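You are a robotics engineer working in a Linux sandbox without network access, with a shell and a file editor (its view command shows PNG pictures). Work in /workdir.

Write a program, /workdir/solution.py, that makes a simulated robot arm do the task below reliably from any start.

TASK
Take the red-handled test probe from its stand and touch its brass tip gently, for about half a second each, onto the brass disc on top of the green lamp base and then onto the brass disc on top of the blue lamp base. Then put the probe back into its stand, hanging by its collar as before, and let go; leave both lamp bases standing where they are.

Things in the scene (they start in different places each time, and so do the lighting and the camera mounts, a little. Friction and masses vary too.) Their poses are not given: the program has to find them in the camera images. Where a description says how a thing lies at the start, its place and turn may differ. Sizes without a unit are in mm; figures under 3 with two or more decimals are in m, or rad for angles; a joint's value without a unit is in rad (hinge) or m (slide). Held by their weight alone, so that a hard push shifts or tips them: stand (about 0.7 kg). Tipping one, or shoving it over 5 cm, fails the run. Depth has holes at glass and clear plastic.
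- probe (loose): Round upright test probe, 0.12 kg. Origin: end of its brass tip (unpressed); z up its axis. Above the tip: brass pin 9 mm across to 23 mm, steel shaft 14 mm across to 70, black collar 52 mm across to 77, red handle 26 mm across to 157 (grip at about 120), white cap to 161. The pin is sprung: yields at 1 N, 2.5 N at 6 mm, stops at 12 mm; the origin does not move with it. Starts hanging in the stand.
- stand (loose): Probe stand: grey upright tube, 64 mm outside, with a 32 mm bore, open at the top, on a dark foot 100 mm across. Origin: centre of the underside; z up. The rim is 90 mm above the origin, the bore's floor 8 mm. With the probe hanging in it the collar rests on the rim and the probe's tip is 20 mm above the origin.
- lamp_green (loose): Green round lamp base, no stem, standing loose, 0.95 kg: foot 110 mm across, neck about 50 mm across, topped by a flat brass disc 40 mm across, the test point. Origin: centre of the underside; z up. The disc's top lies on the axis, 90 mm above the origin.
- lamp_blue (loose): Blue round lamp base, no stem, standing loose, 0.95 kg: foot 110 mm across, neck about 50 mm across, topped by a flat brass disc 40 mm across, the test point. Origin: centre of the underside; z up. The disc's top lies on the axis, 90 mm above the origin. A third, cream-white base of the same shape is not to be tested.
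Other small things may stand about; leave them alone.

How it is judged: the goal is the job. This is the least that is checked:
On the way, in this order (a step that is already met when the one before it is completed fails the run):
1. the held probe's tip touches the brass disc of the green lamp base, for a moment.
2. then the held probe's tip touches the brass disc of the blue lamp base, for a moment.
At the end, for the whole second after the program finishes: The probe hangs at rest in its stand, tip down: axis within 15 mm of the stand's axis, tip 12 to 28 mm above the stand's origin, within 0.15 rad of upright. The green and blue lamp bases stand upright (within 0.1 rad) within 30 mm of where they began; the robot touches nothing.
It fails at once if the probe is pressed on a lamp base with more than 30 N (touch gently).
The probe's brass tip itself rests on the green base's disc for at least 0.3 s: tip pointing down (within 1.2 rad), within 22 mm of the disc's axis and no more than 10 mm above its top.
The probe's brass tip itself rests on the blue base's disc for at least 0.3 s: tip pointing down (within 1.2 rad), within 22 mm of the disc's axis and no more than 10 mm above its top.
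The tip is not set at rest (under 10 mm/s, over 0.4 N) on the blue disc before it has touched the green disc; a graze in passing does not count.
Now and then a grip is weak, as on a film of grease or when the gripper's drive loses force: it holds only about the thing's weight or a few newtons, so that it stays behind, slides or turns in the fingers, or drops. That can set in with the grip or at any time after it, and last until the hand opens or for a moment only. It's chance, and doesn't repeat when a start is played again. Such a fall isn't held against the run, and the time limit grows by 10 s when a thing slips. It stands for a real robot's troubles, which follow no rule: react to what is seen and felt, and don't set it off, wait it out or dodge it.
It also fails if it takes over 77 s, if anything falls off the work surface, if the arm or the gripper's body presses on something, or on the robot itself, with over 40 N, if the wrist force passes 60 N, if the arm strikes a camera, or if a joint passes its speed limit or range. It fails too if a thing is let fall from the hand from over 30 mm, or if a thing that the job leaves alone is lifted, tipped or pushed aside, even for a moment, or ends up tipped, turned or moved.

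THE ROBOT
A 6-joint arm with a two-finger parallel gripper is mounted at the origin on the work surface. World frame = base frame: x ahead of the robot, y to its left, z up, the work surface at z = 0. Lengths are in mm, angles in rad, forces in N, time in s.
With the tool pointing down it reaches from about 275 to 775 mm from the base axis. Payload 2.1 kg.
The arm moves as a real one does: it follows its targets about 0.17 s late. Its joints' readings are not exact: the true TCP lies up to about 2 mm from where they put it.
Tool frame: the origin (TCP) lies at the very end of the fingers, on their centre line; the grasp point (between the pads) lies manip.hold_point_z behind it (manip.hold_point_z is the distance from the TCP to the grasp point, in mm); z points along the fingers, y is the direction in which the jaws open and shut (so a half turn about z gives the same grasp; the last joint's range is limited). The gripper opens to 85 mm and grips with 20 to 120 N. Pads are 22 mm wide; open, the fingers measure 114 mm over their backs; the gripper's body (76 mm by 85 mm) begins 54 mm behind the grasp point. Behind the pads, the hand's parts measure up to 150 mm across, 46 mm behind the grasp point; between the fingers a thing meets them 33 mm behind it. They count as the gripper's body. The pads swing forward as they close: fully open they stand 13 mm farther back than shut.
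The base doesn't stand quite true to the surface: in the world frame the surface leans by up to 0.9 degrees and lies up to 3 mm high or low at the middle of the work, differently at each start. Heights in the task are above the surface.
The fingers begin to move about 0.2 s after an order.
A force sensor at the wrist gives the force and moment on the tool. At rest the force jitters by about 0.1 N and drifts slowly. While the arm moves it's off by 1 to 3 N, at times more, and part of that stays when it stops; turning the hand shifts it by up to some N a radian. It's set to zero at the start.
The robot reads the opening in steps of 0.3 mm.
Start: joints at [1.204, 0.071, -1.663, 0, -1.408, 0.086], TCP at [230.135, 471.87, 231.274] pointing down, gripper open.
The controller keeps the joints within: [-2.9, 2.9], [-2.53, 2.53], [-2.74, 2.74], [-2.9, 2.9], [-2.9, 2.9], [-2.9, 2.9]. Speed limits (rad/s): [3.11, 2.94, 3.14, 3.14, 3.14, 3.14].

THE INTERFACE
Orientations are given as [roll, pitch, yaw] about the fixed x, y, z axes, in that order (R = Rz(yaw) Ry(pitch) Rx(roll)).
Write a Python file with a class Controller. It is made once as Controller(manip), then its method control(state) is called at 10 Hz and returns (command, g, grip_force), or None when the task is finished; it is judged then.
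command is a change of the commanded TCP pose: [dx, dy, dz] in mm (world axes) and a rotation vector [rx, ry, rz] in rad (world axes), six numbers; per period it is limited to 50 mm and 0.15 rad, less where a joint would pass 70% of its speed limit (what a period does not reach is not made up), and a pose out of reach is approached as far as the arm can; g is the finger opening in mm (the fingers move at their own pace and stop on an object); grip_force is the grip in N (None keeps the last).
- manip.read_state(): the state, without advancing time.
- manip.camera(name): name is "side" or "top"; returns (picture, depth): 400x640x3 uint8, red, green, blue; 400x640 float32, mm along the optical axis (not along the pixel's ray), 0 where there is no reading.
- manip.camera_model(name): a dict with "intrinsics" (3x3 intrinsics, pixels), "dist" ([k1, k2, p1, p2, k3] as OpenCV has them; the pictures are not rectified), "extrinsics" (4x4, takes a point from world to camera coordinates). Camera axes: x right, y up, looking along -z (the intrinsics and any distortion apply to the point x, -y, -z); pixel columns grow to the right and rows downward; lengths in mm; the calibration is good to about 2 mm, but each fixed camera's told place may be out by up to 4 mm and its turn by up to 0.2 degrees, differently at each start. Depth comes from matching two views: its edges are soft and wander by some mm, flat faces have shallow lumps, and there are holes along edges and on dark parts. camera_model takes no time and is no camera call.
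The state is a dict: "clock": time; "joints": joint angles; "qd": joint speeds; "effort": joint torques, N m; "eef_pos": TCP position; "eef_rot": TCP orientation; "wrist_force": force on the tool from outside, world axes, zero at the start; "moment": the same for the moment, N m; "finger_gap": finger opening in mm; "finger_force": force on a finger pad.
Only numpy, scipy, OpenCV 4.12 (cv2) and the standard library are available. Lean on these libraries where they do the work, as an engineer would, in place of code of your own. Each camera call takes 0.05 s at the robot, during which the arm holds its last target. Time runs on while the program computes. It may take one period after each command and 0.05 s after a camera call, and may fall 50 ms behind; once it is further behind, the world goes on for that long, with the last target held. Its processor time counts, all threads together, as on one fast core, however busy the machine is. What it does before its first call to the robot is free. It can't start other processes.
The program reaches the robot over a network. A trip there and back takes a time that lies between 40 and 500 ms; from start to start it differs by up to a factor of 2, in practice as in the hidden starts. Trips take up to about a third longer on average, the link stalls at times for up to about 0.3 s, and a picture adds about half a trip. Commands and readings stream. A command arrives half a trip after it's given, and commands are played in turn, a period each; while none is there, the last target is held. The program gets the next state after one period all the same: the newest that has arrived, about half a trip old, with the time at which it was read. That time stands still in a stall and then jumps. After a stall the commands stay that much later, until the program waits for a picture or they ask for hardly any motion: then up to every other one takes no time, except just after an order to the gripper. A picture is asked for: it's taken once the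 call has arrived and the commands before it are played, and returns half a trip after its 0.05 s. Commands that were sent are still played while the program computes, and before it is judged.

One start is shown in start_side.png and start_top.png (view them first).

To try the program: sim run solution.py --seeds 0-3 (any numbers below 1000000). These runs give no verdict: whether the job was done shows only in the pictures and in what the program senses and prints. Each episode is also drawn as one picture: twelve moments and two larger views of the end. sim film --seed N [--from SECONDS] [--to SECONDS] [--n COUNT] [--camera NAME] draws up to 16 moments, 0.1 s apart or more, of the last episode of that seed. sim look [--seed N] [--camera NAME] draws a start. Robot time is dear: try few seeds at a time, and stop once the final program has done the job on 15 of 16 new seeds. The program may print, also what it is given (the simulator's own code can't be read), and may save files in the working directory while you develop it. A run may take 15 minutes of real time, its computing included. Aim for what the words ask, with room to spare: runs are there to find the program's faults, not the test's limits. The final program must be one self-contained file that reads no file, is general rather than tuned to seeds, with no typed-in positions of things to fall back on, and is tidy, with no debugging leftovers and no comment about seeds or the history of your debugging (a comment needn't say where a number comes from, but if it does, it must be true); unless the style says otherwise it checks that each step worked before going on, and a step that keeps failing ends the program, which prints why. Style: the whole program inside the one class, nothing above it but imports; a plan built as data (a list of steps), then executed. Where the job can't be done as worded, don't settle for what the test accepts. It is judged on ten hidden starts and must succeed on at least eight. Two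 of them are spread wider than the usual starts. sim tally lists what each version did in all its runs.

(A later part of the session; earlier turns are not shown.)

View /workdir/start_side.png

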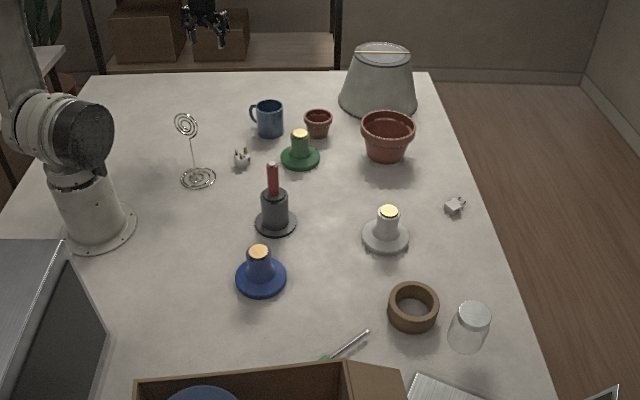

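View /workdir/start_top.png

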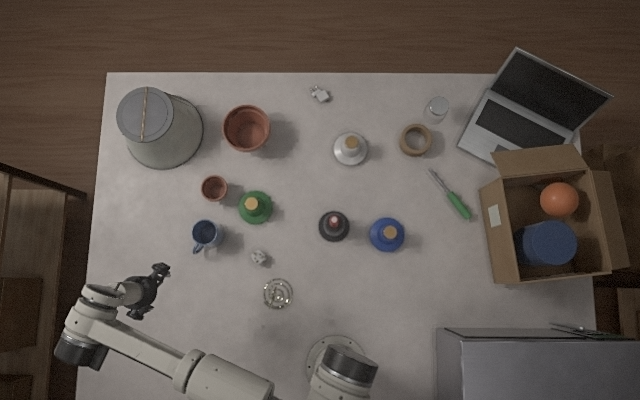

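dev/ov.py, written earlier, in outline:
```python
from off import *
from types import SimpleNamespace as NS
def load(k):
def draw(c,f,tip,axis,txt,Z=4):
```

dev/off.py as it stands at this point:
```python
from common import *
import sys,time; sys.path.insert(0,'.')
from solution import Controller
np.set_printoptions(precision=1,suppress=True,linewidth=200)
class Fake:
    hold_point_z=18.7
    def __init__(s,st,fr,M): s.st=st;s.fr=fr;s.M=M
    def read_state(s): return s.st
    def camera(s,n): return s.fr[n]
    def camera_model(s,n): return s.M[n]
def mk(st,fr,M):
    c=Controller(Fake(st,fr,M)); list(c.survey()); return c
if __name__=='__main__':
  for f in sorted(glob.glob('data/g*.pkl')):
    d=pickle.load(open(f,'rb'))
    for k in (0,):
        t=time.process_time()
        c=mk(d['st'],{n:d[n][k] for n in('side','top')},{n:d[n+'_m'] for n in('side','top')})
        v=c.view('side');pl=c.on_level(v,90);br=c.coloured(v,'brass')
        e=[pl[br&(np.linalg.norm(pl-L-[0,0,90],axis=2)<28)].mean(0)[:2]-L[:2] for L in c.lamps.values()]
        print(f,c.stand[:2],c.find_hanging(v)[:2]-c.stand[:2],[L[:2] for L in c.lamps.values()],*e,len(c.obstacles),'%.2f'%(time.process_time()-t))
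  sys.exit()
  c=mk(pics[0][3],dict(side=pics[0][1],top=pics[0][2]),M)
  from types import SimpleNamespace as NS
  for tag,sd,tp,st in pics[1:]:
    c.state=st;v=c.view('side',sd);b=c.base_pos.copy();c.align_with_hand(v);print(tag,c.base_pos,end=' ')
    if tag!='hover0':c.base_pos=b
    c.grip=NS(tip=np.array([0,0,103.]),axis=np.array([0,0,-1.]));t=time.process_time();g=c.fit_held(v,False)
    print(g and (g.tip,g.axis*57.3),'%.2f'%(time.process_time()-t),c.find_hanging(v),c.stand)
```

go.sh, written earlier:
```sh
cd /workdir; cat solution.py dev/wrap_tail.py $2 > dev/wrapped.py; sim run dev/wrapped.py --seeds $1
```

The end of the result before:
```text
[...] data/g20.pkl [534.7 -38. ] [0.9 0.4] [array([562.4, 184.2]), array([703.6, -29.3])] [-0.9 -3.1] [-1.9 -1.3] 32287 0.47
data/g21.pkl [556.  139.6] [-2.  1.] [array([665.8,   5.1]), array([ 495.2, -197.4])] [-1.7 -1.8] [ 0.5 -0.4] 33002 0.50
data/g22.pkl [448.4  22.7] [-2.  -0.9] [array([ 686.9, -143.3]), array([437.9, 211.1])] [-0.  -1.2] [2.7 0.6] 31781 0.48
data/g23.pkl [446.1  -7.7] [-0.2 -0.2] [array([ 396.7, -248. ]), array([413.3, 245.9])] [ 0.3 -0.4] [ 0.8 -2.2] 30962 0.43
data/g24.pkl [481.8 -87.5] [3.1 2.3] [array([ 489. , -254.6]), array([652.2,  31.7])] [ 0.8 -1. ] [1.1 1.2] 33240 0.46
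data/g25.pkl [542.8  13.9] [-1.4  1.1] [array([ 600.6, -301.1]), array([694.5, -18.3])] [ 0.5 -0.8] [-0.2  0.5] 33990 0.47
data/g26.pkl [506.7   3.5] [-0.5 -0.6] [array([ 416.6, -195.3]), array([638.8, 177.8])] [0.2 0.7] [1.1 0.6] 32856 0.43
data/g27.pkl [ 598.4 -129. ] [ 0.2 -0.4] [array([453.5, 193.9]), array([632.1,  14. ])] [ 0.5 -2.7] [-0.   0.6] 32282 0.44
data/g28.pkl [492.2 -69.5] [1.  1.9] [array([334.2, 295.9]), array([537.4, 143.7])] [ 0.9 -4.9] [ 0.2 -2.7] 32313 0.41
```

```bash
cd /workdir; cat > dev/t5.py <<'E'
from ov import *
T=[]
for f in sorted(glob.glob('data/g*.pkl'))[9:]:
    d=pickle.load(open(f,'rb'))
    c=mk(d['st'],{n:d[n][0] for n in('side','top')},{n:d[n+'_m'] for n in('side','top')})
    im=d['top'][0][0][:,:,::-1].copy()
    for P,col in((c.lamps['green']+[0,0,90],(0,255,0)),(c.lamps['blue']+[0,0,90],(255,100,0)),(c.stand+[0,0,181],(0,0,255))):
        cv2.drawMarker(im,tuple(c.project(c.cameras['top'],P[None])[0].round().astype(int).tolist()),col,0,9)
    T.append(im[70:310,170:510])
grid(T,5)
E
python3 dev/t5.py; sh dev/go.sh 10-13 dev/drop.py
```

View /workdir/pics/a.png

```text
seed 10: ran (22.92 s, 2.61 s of it while the program computed)
  peaks (forces smoothed over 0.04 s; joint_speed as a share of its limit): {'wrist_N': 11.16, 'joint_speed': 0.26}
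  printed:
      0.1 s  survey done
         hand [-0.9  5.4 -0.5]
         hanging [504.1 -48.5  20. ] [503.7 -48.6   0. ]
         grip [ -0.3  -0.  103.6] 0.0 -> (array([ -0.6,   0. , 101.8]), '-0.1') 
      8.2 s  take done
       DROP 9.5083
      9.9 s  touch green failed: the fingers have lost their force
     10.6 s  put_back failed: the probe has left the fingers
         hanging None [503.3 -49.    0. ]
         fallen (array([720.3, -14.6,  35.5]), array([ 98. ,  13.3, -15. ]))
         fallen (array([719.5, -14.8,  33.6]), array([ 98.2,  13. , -13.6]))
     15.1 s  retrieve failed: the hand cannot reach the fallen probe freely
         hanging None [503.7 -48.7   0. ]
         fallen (array([719.4, -13.1,  34.1]), array([ 98.3,  11.4, -14.6]))
         fallen (array([718.3, -14.3,  34.1]), array([ 98.2,  12.5, -13.9]))
     16.9 s  retrieve failed: the hand cannot reach the fallen probe freely
         hanging None [504.2 -48.3   0. ]
         fallen (array([719.9, -14.4,  33.6]), array([ 98.3,  12.7, -13.2]))
         fallen (array([719.5, -15.8,  35.3]), array([ 97.9,  13.6, -15.1]))
     18.7 s  retrieve failed: the hand cannot reach the fallen probe freely
         hanging None [503.2 -48.5   0. ]
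         fallen (array([719.1, -12.9,  34.9]), array([ 98.2,  11.2, -15.1]))
         fallen (array([719.9, -14.5,  34.2]), array([ 98.2,  13.1, -13.9]))
     20.5 s  retrieve failed: the hand cannot reach the fallen probe freely
     20.5 s  giving up: retrieve failed 4 times
    saved 9
seed 11: ran (70.95 s, 1.02 s of it while the program computed)
  peaks (forces smoothed over 0.04 s; joint_speed as a share of its limit): {'wrist_N': 13.8, 'joint_speed': 0.4}
  printed:
      0.1 s  survey done
         hand [ 0.1 -2.9  1.5]
         hanging [485.6 -42.2  20. ] [484.6 -41.2   0. ]
         grip [ -0.4  -0.  103.7] 0.0 -> (array([  0. ,   0. , 103.8]), '-0.5') 
      7.9 s  take done
         grip [ -0.2   0.  103.7] -0.2 -> (array([  1.9,   0. , 103. ]), '-1.2') 
         press True 2.7 N [ 501.4 -364.7   87.4]
         grip [  0.7   0.  103.4] -0.6 -> (array([ -0.2,   0. , 103.6]), '0.2') 
     15.8 s  touch green done
       DROP 18.2833
     18.8 s  touch blue failed: the fingers have lost their force
     19.4 s  put_back failed: the probe has left the fingers
         hanging None [485.6 -42.5   0. ]
         fallen (array([504.3, 157.4,  35.6]), array([  9.3, -98.6, -14.2]))
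         fallen (array([504. , 157. ,  35.8]), array([  8.8, -98.4, -15.2]))
     32.0 s  retrieve done
         grip [107.3  -0.    0.4] -57.0 -> (array([107.6,   0. ,  -0. ]), '-57.0') 
         grip [107.4   0.    0.2] -57.0 -> (array([107.8,   0. ,   0.2]), '-57.0') slide
         hanging [485.7 -42.   20. ] [485.  -41.9   0. ]
     43.7 s  put_back done
         hand [ 0.3  0.6 -0.4]
         hanging [486.7 -41.2  20. ] [485.  -41.1   0. ]
         grip [ -0.4   0.  103.7] 0.1 -> (array([ -0.7,   0. , 103.8]), '0.4') 
     50.6 s  take done
     51.1 s  touch blue failed: the fingers have lost their force
         grip [ -0.5   0.  103.8] 0.2 -> (array([ -1.3,   0. , 106.6]), '0.1') 
         press True 2.0 N [524.2 282.7  88.2]
         grip [ -0.8   0.  104.9] 0.2 -> (array([ -1.5,   0. , 106. ]), '0.3') 
     58.5 s  touch blue done
         grip [ -1.1   0.  105.4] 0.2 -> (array([ -0.3,   0. , 107.6]), '0.1') 
         grip [ -0.8   0.  106.3] 0.2 -> (array([ -0.8,   0. , 108.5]), '0.2') slide
         hanging [485.9 -42.8  20. ] [485.4 -41.5   0. ]
     69.3 s  put_back done
     69.3 s  job done
    saved 11
seed 12: ran (80.04 s, 0.95 s of it while the program computed)
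  peaks (forces smoothed over 0.04 s; joint_speed as a share of its limit): {'wrist_N': 15.76, 'joint_speed': 0.49}
  printed:
      0.1 s  survey done
         hand [-4.   2.1 -1.2]
         hanging [506.5 137.4  20. ] [505.9 136.9   0. ]
      7.0 s  take failed: the fingers have lost their force
      7.3 s  put_back failed: the probe has left the fingers
         hanging [503.2 139.7  20. ] [505.7 137.5   0. ]
      8.0 s  retrieve done
         hand [ 0.2  0.1 -0. ]
         hanging [505.5 138.4  20. ] [506.3 137.2   0. ]
         grip [ -0.3   0.  103.7] 0.1 -> (array([ -3.9,   0. , 104.9]), '1.4') 
     13.5 s  take done
         grip [ -1.8   0.  104.2] 0.6 -> (array([ -3.8,   0. , 105.6]), '-0.2') 
         press True 2.0 N [448.4 360.2  84.9]
         grip [ -2.6   0.  104.7] 0.3 -> (array([ -4.8,   0. , 105.7]), '0.4') 
     21.3 s  touch green done
       DROP 23.0333
     23.8 s  touch blue failed: the fingers have lost their force
     24.1 s  put_back failed: the probe has left the fingers
         hanging None [506.3 137.2   0. ]
         fallen (array([336.4,  -4.6,  37.5]), array([  6.7, -98.3, -17. ]))
         fallen (array([334.6,  -5.3,  38.1]), array([  8. , -98.1, -17.8]))
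     38.5 s  retrieve done
         grip [107.7  -0.   -2.1] -57.1 -> (array([112.3,   0. ,  -2. ]), '-57.1') 
         grip [107.7  -0.   -2.1] -57.1 -> (array([111.2,   0. ,  -1.5]), '-57.0') 
         grip [109.1   0.   -1.8] -57.1 -> (array([111. ,   0. ,  -1.7]), '-57.1') slide
         hanging [505.  138.9  20. ] [506.6 138.1   0. ]
     50.3 s  put_back done
         hand [ 0.8 -0.   1. ]
         hanging [506.9 138.1  20. ] [506.8 137.6   0. ]
         grip [  0.2  -0.  103.6] -0.0 -> (array([  3. ,   0. , 104.5]), '-1.0') 
     57.6 s  take done
         grip [  1.3   0.  104. ] -0.4 -> (array([ -1.1,   0. , 104. ]), '0.8') 
         press True 1.9 N [ 473.1 -176.5   87.4]
         grip [  0.4   0.  104. ] 0.1 -> (array([ -0.7,   0. , 103.4]), '-0.0') 
     67.6 s  touch blue done
         grip [ -0.1   0.  103.8] 0.0 -> (array([ -2.8,   0. , 104. ]), '0.9') 
         grip [ -1.2   0.  103.8] 0.4 -> (array([ -1.2,   0. , 105.3]), '0.4') slide
    saved 12
         hanging [504.5 137.8  20. ] [506.1 137.3   0. ]
     78.3 s  put_back done
     78.3 s  job done
    saved 13
seed 13: ran (67.78 s, 0.74 s of it while the program computed)
  peaks (forces smoothed over 0.04 s; joint_speed as a share of its limit): {'wrist_N': 10.86, 'joint_speed': 0.48}
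  printed:
      0.1 s  survey done
         hand [-3.1 -0.8  1.4]
         hanging [537.3  39.   20. ] [536.8  40.8   0. ]
         grip [ -0.4   0.  103.9] 0.1 -> (array([ -0.1,   0. , 104.6]), '1.7') 
      7.6 s  take done
         grip [ -0.3   0.  104.2] 0.7 -> (array([ -1.3,   0. , 104.3]), '-0.6') 
         press True 1.4 N [533.6 348.9  86.7]
         grip [ -0.7   0.  104.2] 0.2 -> (array([  0.6,   0. , 104.5]), '-2.3') 
     15.4 s  touch green done
       DROP 16.5583
     17.5 s  touch blue failed: the fingers have lost their force
     17.6 s  put_back failed: the probe has left the fingers
         hanging None [537.   40.8   0. ]
         fallen (array([617.4, 137.8,  16. ]), array([ 41. , -90.5,  11.1]))
         fallen (array([619.1, 139.4,  17.6]), array([ 39.2, -91.5,   9.5]))
     31.5 s  retrieve done
         grip [108.   -0.    1.9] -56.3 -> (array([107.7,   0. ,   3.6]), '-56.5') 
         grip [107.9   0.    2.6] -56.4 -> (array([107.7,   0. ,   2.5]), '-56.4') slide
         hanging [537.4  44.2  20. ] [537.4  40.9   0. ]
     42.0 s  put_back done
         hand [-0.5  0.7 -0. ]
         hanging [536.4  44.6  20. ] [537.2  40.9   0. ]
         grip [  0.1  -0.  103.9] 0.0 -> (array([  0. ,   0. , 104.6]), '-1.9') 
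     49.2 s  take done
         grip [  0.1   0.  104.2] -0.7 -> (array([ -0.5,   0. , 103.9]), '-0.2') 
         press True 1.5 N [696.4 -45.   86.7]
         grip [ -0.1   0.  104.1] -0.5 -> (array([ -0.3,   0. , 103.9]), '0.0') 
     56.4 s  touch blue done
         grip [ -0.2   0.  104. ] -0.3 -> (array([ -0.5,   0. , 105. ]), '-1.2') 
         grip [ -0.3   0.  104.4] -0.7 -> (array([ -0.3,   0. , 105.3]), '-0.7') slide
         hanging [536.3  40.2  20. ] [537.5  40.6   0. ]
     66.2 s  put_back done
     66.2 s  job done
    saved 10
seed 10 drawn, picture: /workdir/pics/film_50_10.png
seed 11 drawn, picture: /workdir/pics/film_50_11.png
seed 12 drawn, picture: /workdir/pics/film_50_12.png
seed 13 drawn, picture: /workdir/pics/film_50_13.png
4 run
```

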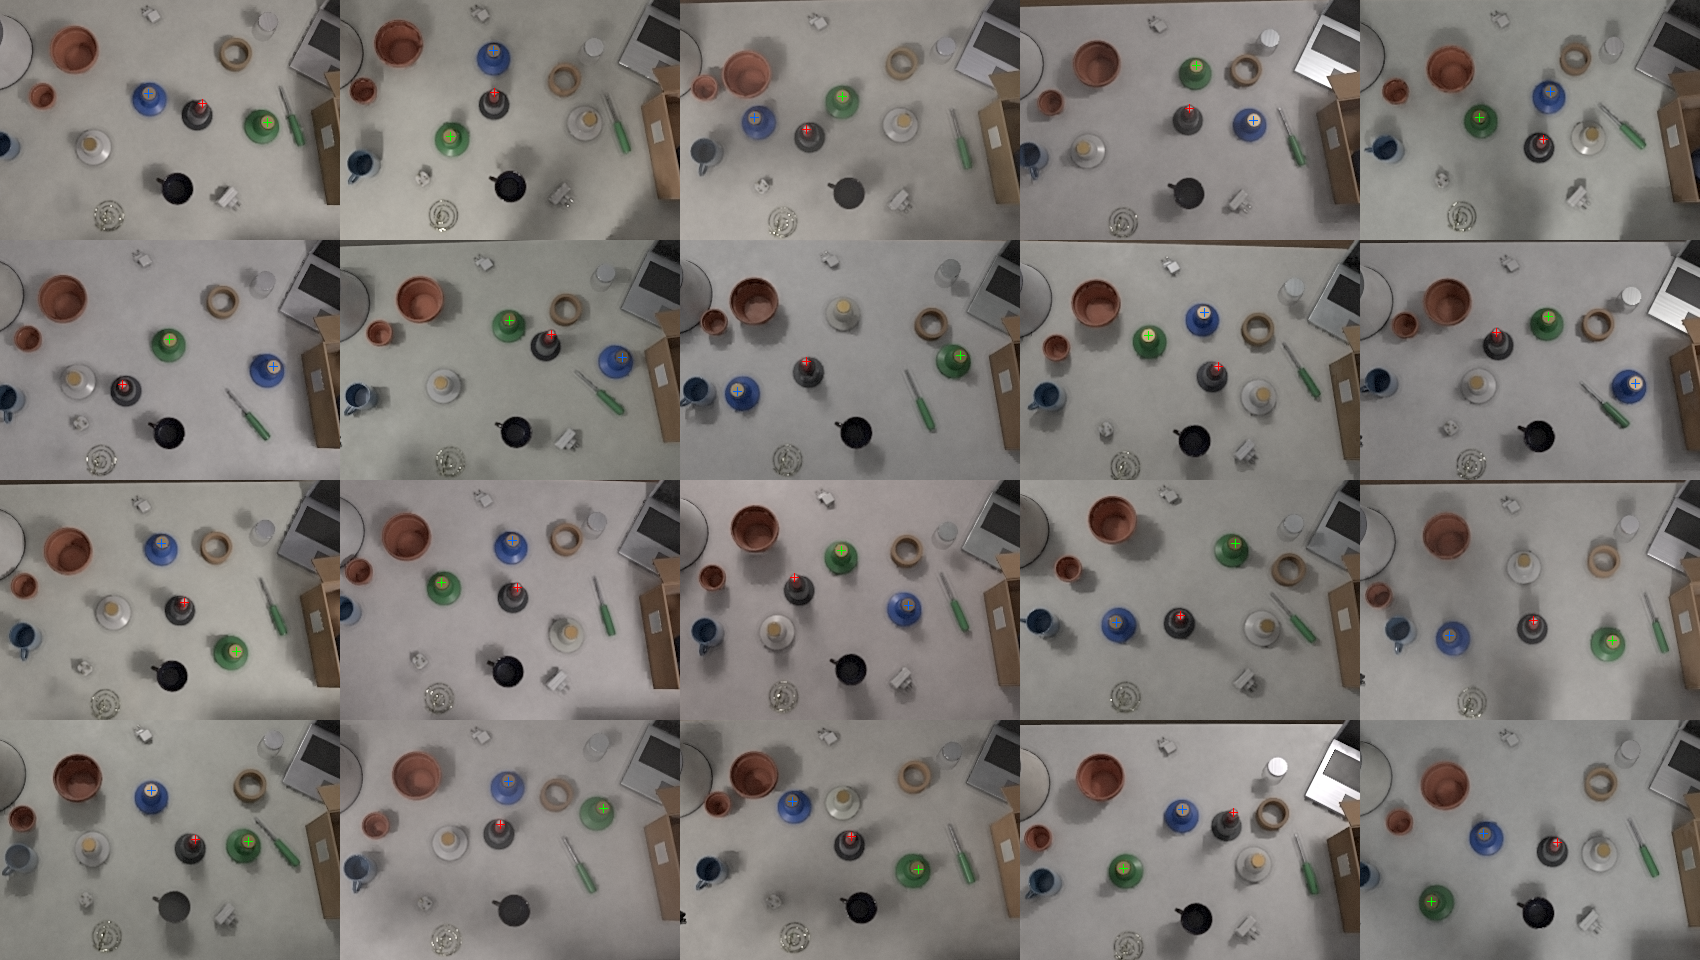

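```bash
cd /workdir; cat > dev/t6.py <<'E'
from ov import *
T=[]
for k in map(int,sys.argv[1:]):
    c,log,fr=load(k)
    i=[j for j,x in enumerate(fr) if x[0]=='top'][1]
    c.state=fr[i][2];c.base_pos=fr[i][3];c.target_pos,c.target_rot=c.tcp();c.probe='lost'
    t=time.process_time();tip,ax=c.fit_fallen([c.view('side',fr[i-1][1]),c.view('top',fr[i][1])]);print('fit',time.process_time()-t)
    I=np.zeros((700,800,3),np.uint8);px=lambda p:(int(400-p[1]*.9),int(700-(p[0]-180)*.9))
    O=c.obstacles[np.argsort(c.obstacles[:,2])];col=cv2.applyColorMap(np.clip(O[:,2]*1.3+20,0,255).astype(np.uint8),cv2.COLORMAP_TURBO)[:,0]
    for p,cc in zip(O,col):cv2.circle(I,px(p),1,cc.tolist(),-1)
    cv2.line(I,px(tip),px(tip+161*ax),(255,255,255),2);cv2.line(I,px(tip+77*ax),px(tip+161*ax),(0,0,255),8);T.append(I)
    fr0=c.first_reachable
    def spy(o,w):
        o.sort(key=lambda x:x[0])
        for cost,(p,r),wp in o[:40:2]:
            f=r.apply([0,0,1.]);print('  %.2f lean %.0f room %.0f'%(cost,np.degrees(np.arccos(-f[2])),min(c.clearance(p-b*f,r) for b in(0,35,70))),[c.follow(c.route(*wp[0])+wp[1:],m) is not None for m in(.15,.04)])
        raise c.Fault
    c.first_reachable=spy
    try:c.choose_pickup(tip,ax)
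    except c.Fault:pass
grid(T,2)
E
python3 dev/t6.py 9 10 11 12
```

View /workdir/pics/a.png

```text
fit 0.1612561349999997
  1.23 lean 35 room 13 [False, False]
  1.40 lean 25 room 15 [False, False]
  1.50 lean 45 room 8 [False, False]
  1.57 lean 15 room 15 [False, False]
  1.63 lean 15 room 15 [False, False]
  1.68 lean 35 room 7 [False, False]
  1.87 lean 25 room 7 [False, False]
  2.13 lean 15 room 6 [False, False]
  2.29 lean 45 room -0 [False, False]
  2.40 lean 35 room 0 [False, False]
  2.58 lean 25 room 0 [False, False]
  2.84 lean 15 room -1 [False, False]
fit 0.15011300699999985
  1.48 lean 5 room 18 [True, True]
  1.56 lean 0 room 19 [True, True]
  1.63 lean 0 room 19 [True, True]
  1.75 lean 15 room 8 [True, True]
  1.94 lean 5 room 7 [True, True]
  2.72 lean 0 room 1 [True, True]
fit 0.14532579699999992
  2.22 lean 15 room 5 [True, True]
fit 0.13078574300000056
  1.61 lean 15 room 12 [True, True]
  1.84 lean 25 room 8 [True, True]
  1.94 lean 35 room 6 [True, True]
  2.10 lean 15 room 6 [True, True]
  2.20 lean 15 room 6 [True, True]
  2.30 lean 45 room -0 [True, True]
  2.40 lean 35 room -0 [True, True]
  2.50 lean 35 room -0 [True, True]
  2.71 lean 25 room -1 [True, True]
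```

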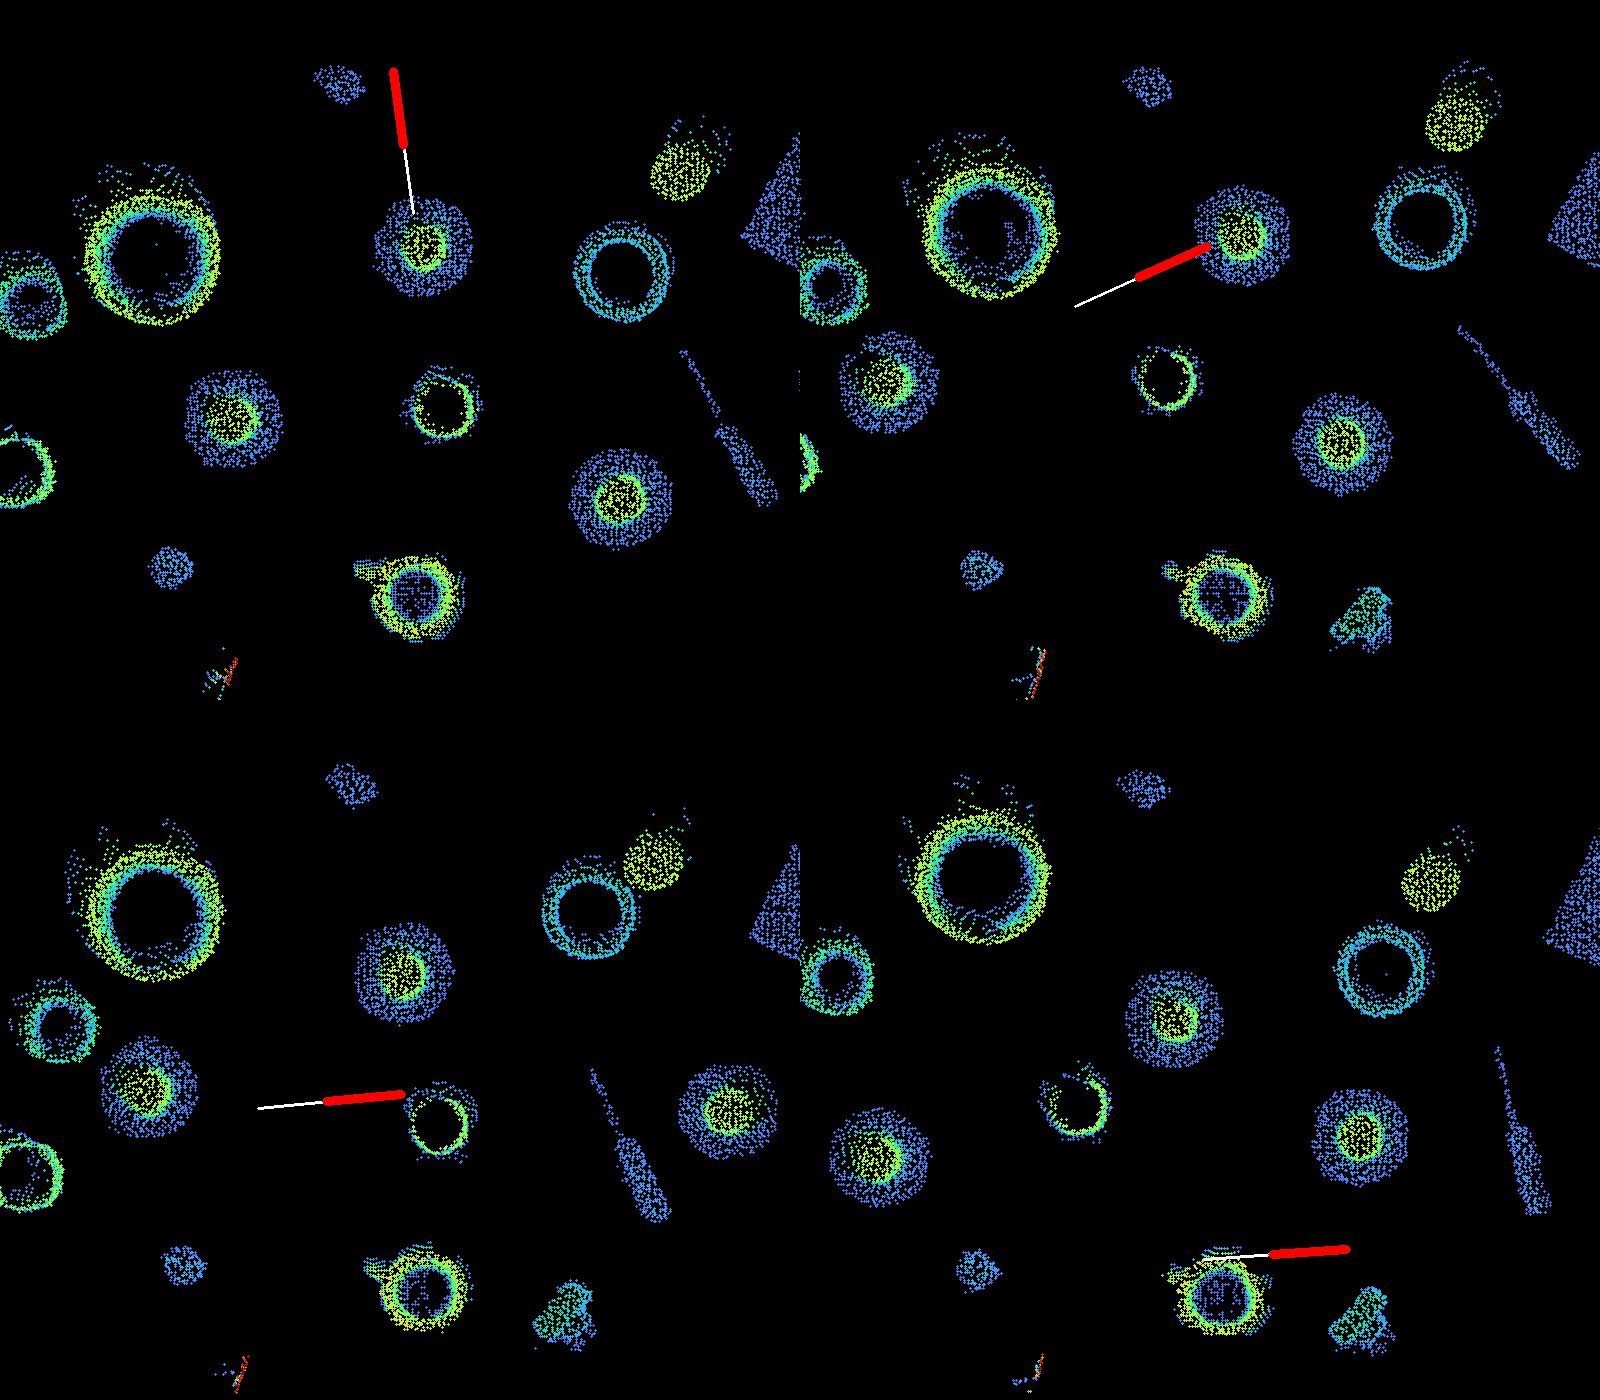

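```bash
cd /workdir; sim tally; cat > dev/t7.py <<'E'
from off import *
k,a,b=int(sys.argv[1]),float(sys.argv[2]),float(sys.argv[3]);stp=int(sys.argv[4])
log,fr,M=pickle.load(open('data/r%03d.pkl'%k,'rb'))
for st,tp,o,pr,p in log[::stp]:
    if a<st['clock']<b: print('%.2f'%st['clock'],p,pr,'gap %.1f ff %.1f'%(st['finger_gap'],st['finger_force']),st['wrist_force'])
E
python3 dev/t7.py 11 50 53 1; python3 dev/t7.py 11 53 69 10; python3 dev/t7.py 13 5.3 7.6 1;python3 dev/t7.py 13 57 68 4
```

```text
version 1, dev/grab.py: 8 runs, on seeds 0-7; peak wrist force 0 N, highest fall 0 mm, largest shift of a thing to be left alone 0 mm
version 2, dev/explore.py: 1 runs, on seeds 0; peak wrist force 10 N, highest fall 0 mm, largest shift of a thing to be left alone 0 mm
version 3, dev/wrapped.py: 3 runs, on seeds 0-2; peak wrist force 11 N, highest fall 1 mm, largest shift of a thing to be left alone 0 mm
version 4, dev/wrapped.py: 6 runs, on seeds 3-8; peak wrist force 11 N, highest fall 0 mm, largest shift of a thing to be left alone 0 mm
version 5, dev/wrapped.py: 4 runs, on seeds 6-9; peak wrist force 11 N, highest fall 1 mm, largest shift of a thing to be left alone 0 mm
version 6, dev/wrapped.py: 3 runs, on seeds 10-12; peak wrist force 14 N, highest fall 115 mm, largest shift of a thing to be left alone 0 mm
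version 7, dev/grab.py: 21 runs, on seeds 10,100-119; peak wrist force 0 N, highest fall 0 mm, largest shift of a thing to be left alone 0 mm
version 8, dev/wrapped.py: 4 runs, on seeds 10-13; peak wrist force 16 N, highest fall 115 mm, largest shift of a thing to be left alone 2 mm
The program as it stands hasn't run.
50.02 [487.  -41.3 187.5] held gap 24.8 ff 58.8 [-0.8  1.4 -0. ]
50.12 [487.1 -41.3 200.2] held gap 24.8 ff 58.8 [-0.1 -0.3 -1.6]
50.23 [487.1 -41.2 212.9] held gap 24.8 ff 58.8 [ 0.9 -0.1 -1.3]
50.33 [487.1 -41.2 223. ] held gap 24.8 ff 58.8 [-0.3 -1.   0.3]
50.43 [487.  -41.1 230.8] held gap 24.8 ff 58.8 [-0.4 -0.2 -0.5]
50.53 [487.  -41.1 235.7] held gap 24.8 ff 58.8 [ 0.3 -0.   0.2]
50.62 [486.9 -41.1 237.8] held gap 24.8 ff 58.8 [-0.4 -0.  -0.7]
51.07 [486.8 -41.1 238.9] slipped gap 25.8 ff 9.0 [-0.5 -0.2 -1.2]
51.16 [486.8 -41.1 238.9] slipped gap 24.8 ff 58.8 [-0.4 -0.2 -0.9]
51.27 [487.  -39.7 239. ] slipped gap 23.8 ff 107.8 [-0.1  0.1 -1.2]
51.38 [487.4 -36.3 239.2] slipped gap 23.8 ff 107.8 [-0.4 -0.3 -0.5]
51.47 [488.  -31.  239.5] slipped gap 23.8 ff 107.8 [-1.9 -0.6 -1.4]
51.58 [489.5 -18.5 239.6] slipped gap 23.8 ff 107.8 [-0.9  0.1 -0.4]
51.67 [491.4  -2.4 239.4] slipped gap 23.8 ff 107.8 [-0.7  0.8 -1.3]
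51.77 [493.9  19.8 239.5] slipped gap 23.8 ff 107.8 [-0.7 -0.7 -0.2]
51.87 [497.   46.  239.6] slipped gap 23.8 ff 107.8 [-0.4 -0.6 -0.8]
51.97 [500.5  75.  239.7] slipped gap 23.8 ff 107.8 [ 0.4  0.9 -1.5]
52.07 [504.1 105.9 239.8] slipped gap 23.8 ff 107.8 [-1.9  1.7 -3.5]
52.17 [507.9 137.5 239.7] slipped gap 23.8 ff 107.8 [ 0.1  0.5 -2.5]
52.27 [511.4 168.6 239.7] slipped gap 23.8 ff 107.8 [ 0.4 -0.7 -1.2]
52.37 [514.5 198.1 239.5] slipped gap 23.8 ff 107.8 [-1.5 -0.8 -1.6]
52.48 [517.6 226.8 239.3] slipped gap 23.8 ff 107.8 [-0.9 -0.4 -2.7]
52.56 [519.5 245.8 239.1] slipped gap 23.8 ff 107.8 [-1.5  0.  -1. ]
52.67 [521.5 265.3 238.7] slipped gap 23.8 ff 107.8 [ 0.2  0.9 -0.6]
52.77 [522.8 276.3 238.5] slipped gap 23.8 ff 107.8 [-0.6  0.2 -0.6]
52.87 [523.6 280.8 238.6] slipped gap 23.8 ff 107.8 [ 0.  -0.3 -1. ]
52.97 [524.1 281.7 239.2] slipped gap 23.8 ff 107.8 [-1.  -0.2 -0.9]
54.24 [524.6 282.8 234.3] slipped gap 23.8 ff 107.8 [-0.5  0.2 -0.6]
55.23 [524.6 282.7 211.2] slipped gap 23.8 ff 107.8 [-0.1  0.7 -1.5]
56.24 [524.6 282.7 202.5] slipped gap 23.8 ff 107.8 [-0.6 -0.1 -0.8]
57.24 [524.6 282.7 194.7] slipped gap 23.8 ff 107.8 [-0.7 -0.5  0.6]
58.24 [524.9 282.7 227.3] slipped gap 23.8 ff 107.8 [-0.8  1.5  0.8]
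59.58 [517.7 223.1 240. ] slipped gap 23.8 ff 107.8 [-1.5  2.7  0.3]
60.58 [486.8 -34.3 241.4] slipped gap 23.8 ff 107.8 [ 0.1  0.1 -0.7]
61.92 [486.6 -41.8 238. ] slipped gap 23.8 ff 107.8 [ 0.2 -0.3 -0.5]
62.91 [486.4 -41.8 208.1] slipped gap 23.8 ff 107.8 [-0.4  0.6 -1.6]
63.90 [486.2 -41.9 179.1] slipped gap 23.8 ff 107.8 [-0.8 -0.5 -1.2]
64.90 [486.4 -41.9 153.8] slipped gap 23.8 ff 107.8 [-1.   0.3 -0.2]
66.17 [486.3 -41.8 138.4] slipped gap 23.8 ff 107.8 [-0.5  0.7 -0.6]
67.16 [486.4 -41.9 132.6] slipped gap 23.8 ff 107.8 [-0.5  0.2 -0.5]
68.17 [486.4 -41.9 129.7] hanging gap 55.9 ff 0.0 [-0.2  0.1  0.4]
5.35 [506.6 137.5 123.7] hanging gap 78.4 ff 0.0 [-0.5  0.2  0.2]
5.45 [506.6 137.5 123.6] hanging gap 64.7 ff 0.0 [-0.5  0.3  0.1]
5.56 [506.6 137.5 123.6] hanging gap 48.6 ff 0.0 [-0.5  0.2  0.3]
5.65 [506.6 137.5 123.5] hanging gap 34.2 ff 0.0 [-0.6  0.2 -0. ]
5.76 [506.8 137.5 123.7] hanging gap 24.8 ff 59.1 [-1.9  1.5 11.1]
5.84 [506.8 137.5 123.7] held gap 24.8 ff 59.1 [-1.9  1.5 11. ]
5.96 [506.8 137.5 123.7] held gap 24.8 ff 59.1 [-2.2  1.4 10.8]
6.06 [506.8 137.5 123.7] held gap 24.8 ff 59.1 [-2.1  1.3 11.1]
6.15 [506.7 137.5 123.7] held gap 24.8 ff 58.6 [0.1 0.7 3.2]
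6.26 [505.6 137.  125. ] held gap 24.8 ff 58.8 [-1.1  0.5 -1.3]
6.35 [505.8 137.  130.2] held gap 24.8 ff 58.8 [ 0.2 -0.1 -1.8]
6.45 [506.3 137.1 139.1] held gap 24.8 ff 58.8 [ 0.4 -0.2 -2.6]
6.55 [506.6 137.1 149.7] held gap 24.8 ff 58.8 [-2.   0.6 -1.9]
6.64 [506.8 137.1 160.6] held gap 24.8 ff 58.8 [ 0.2 -0.3 -0.2]
6.76 [506.9 137.1 175.5] held gap 24.8 ff 58.8 [0.1 0.6 0.7]
6.84 [506.9 137.2 186.4] held gap 24.8 ff 58.8 [ 0.4  0.8 -1.7]
6.95 [506.9 137.3 200.2] slipped gap 25.8 ff 10.0 [ 0.8  1.9 -1.2]
7.05 [506.9 137.4 212. ] slipped gap 25.8 ff 6.5 [ 0.8  0.8 -1.9]
7.16 [506.9 137.5 223. ] slipped gap 20.8 ff 0.0 [-1.9  0.  -0.1]
7.26 [507.1 137.6 229.3] hanging gap 4.7 ff 0.0 [-1.3  0.   0.8]
7.36 [506.7 137.5 230.8] hanging gap 0.0 ff 0.0 [-0.9  0.2  0.6]
7.45 [506.4 137.4 231. ] hanging gap 0.0 ff 0.0 [-0.5 -0.   0.4]
7.55 [506.4 137.4 231.2] hanging gap 0.0 ff 0.0 [-0.1  0.1  0.2]
57.36 [507.1 138.2 230.1] held gap 24.8 ff 58.8 [ 0.3  0.  -1.3]
58.12 [506.9 138.1 238.8] held gap 24.8 ff 58.8 [-0.  -0.3 -1.3]
58.53 [506.2 131.9 239.1] held gap 24.8 ff 58.8 [-1.   0.4 -0.5]
58.93 [503.5 108.1 239.1] held gap 24.8 ff 58.8 [-0.1 -0.3 -1.8]
59.33 [499.6  71.8 239.2] held gap 24.8 ff 58.8 [-0.2  0.1 -1.4]
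59.73 [494.7  24.7 239.3] held gap 24.8 ff 58.8 [ 0.1 -0.9 -2.4]
60.12 [489.4 -24.8 239.4] held gap 24.8 ff 58.8 [ 0.1 -0.8 -2.4]
60.52 [483.3 -74.7 239.3] held gap 24.8 ff 58.8 [-1.2 -0.9 -0.7]
60.92 [ 478.4 -119.2  239.4] held gap 24.8 ff 58.8 [-1.   0.9 -1.7]
61.32 [ 474.6 -153.1  239.5] held gap 24.8 ff 58.8 [-1.1  1.1 -0.4]
61.73 [ 472.4 -173.5  239.4] held gap 24.8 ff 58.8 [-0.9  0.6 -1.4]
62.38 [ 472.4 -176.5  239.2] held gap 24.8 ff 58.8 [-0.5  0.5 -0.9]
62.69 [ 472.7 -176.6  239.2] held gap 24.8 ff 58.8 [-0.4  0.5 -1. ]
63.18 [ 472.6 -176.6  235.9] held gap 24.8 ff 58.8 [ 0.2  0.1 -0.6]
63.58 [ 472.5 -176.6  225.1] held gap 24.8 ff 58.8 [-0.7  1.  -0.5]
63.98 [ 472.5 -176.5  214.7] held gap 24.8 ff 58.8 [ 0.1  0.6 -1.1]
64.39 [ 472.5 -176.5  204.4] held gap 24.8 ff 58.8 [ 0.8  0.3 -1.2]
64.79 [ 472.6 -176.5  203.2] held gap 24.8 ff 58.8 [-0.4  0.5 -1.1]
65.19 [ 472.5 -176.5  201. ] held gap 24.8 ff 58.8 [-0.6 -0.1 -1.1]
65.58 [ 472.5 -176.5  197.9] held gap 24.8 ff 58.8 [ 0.1  0.1 -1. ]
65.98 [ 472.5 -176.5  194.7] held gap 24.8 ff 58.8 [-0.6  0.3 -0.3]
66.39 [ 472.6 -176.6  191.6] held gap 24.8 ff 58.8 [-0.7  0.1  0.6]
66.79 [ 472.6 -176.6  191.2] held gap 24.8 ff 58.8 [-0.4  0.6  1. ]
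67.19 [ 472.6 -176.6  216.6] held gap 24.8 ff 58.9 [-0.9  0.1 -3.2]
67.59 [ 472.5 -176.7  238.7] held gap 24.8 ff 58.9 [-0.1  0.6 -1.2]
```

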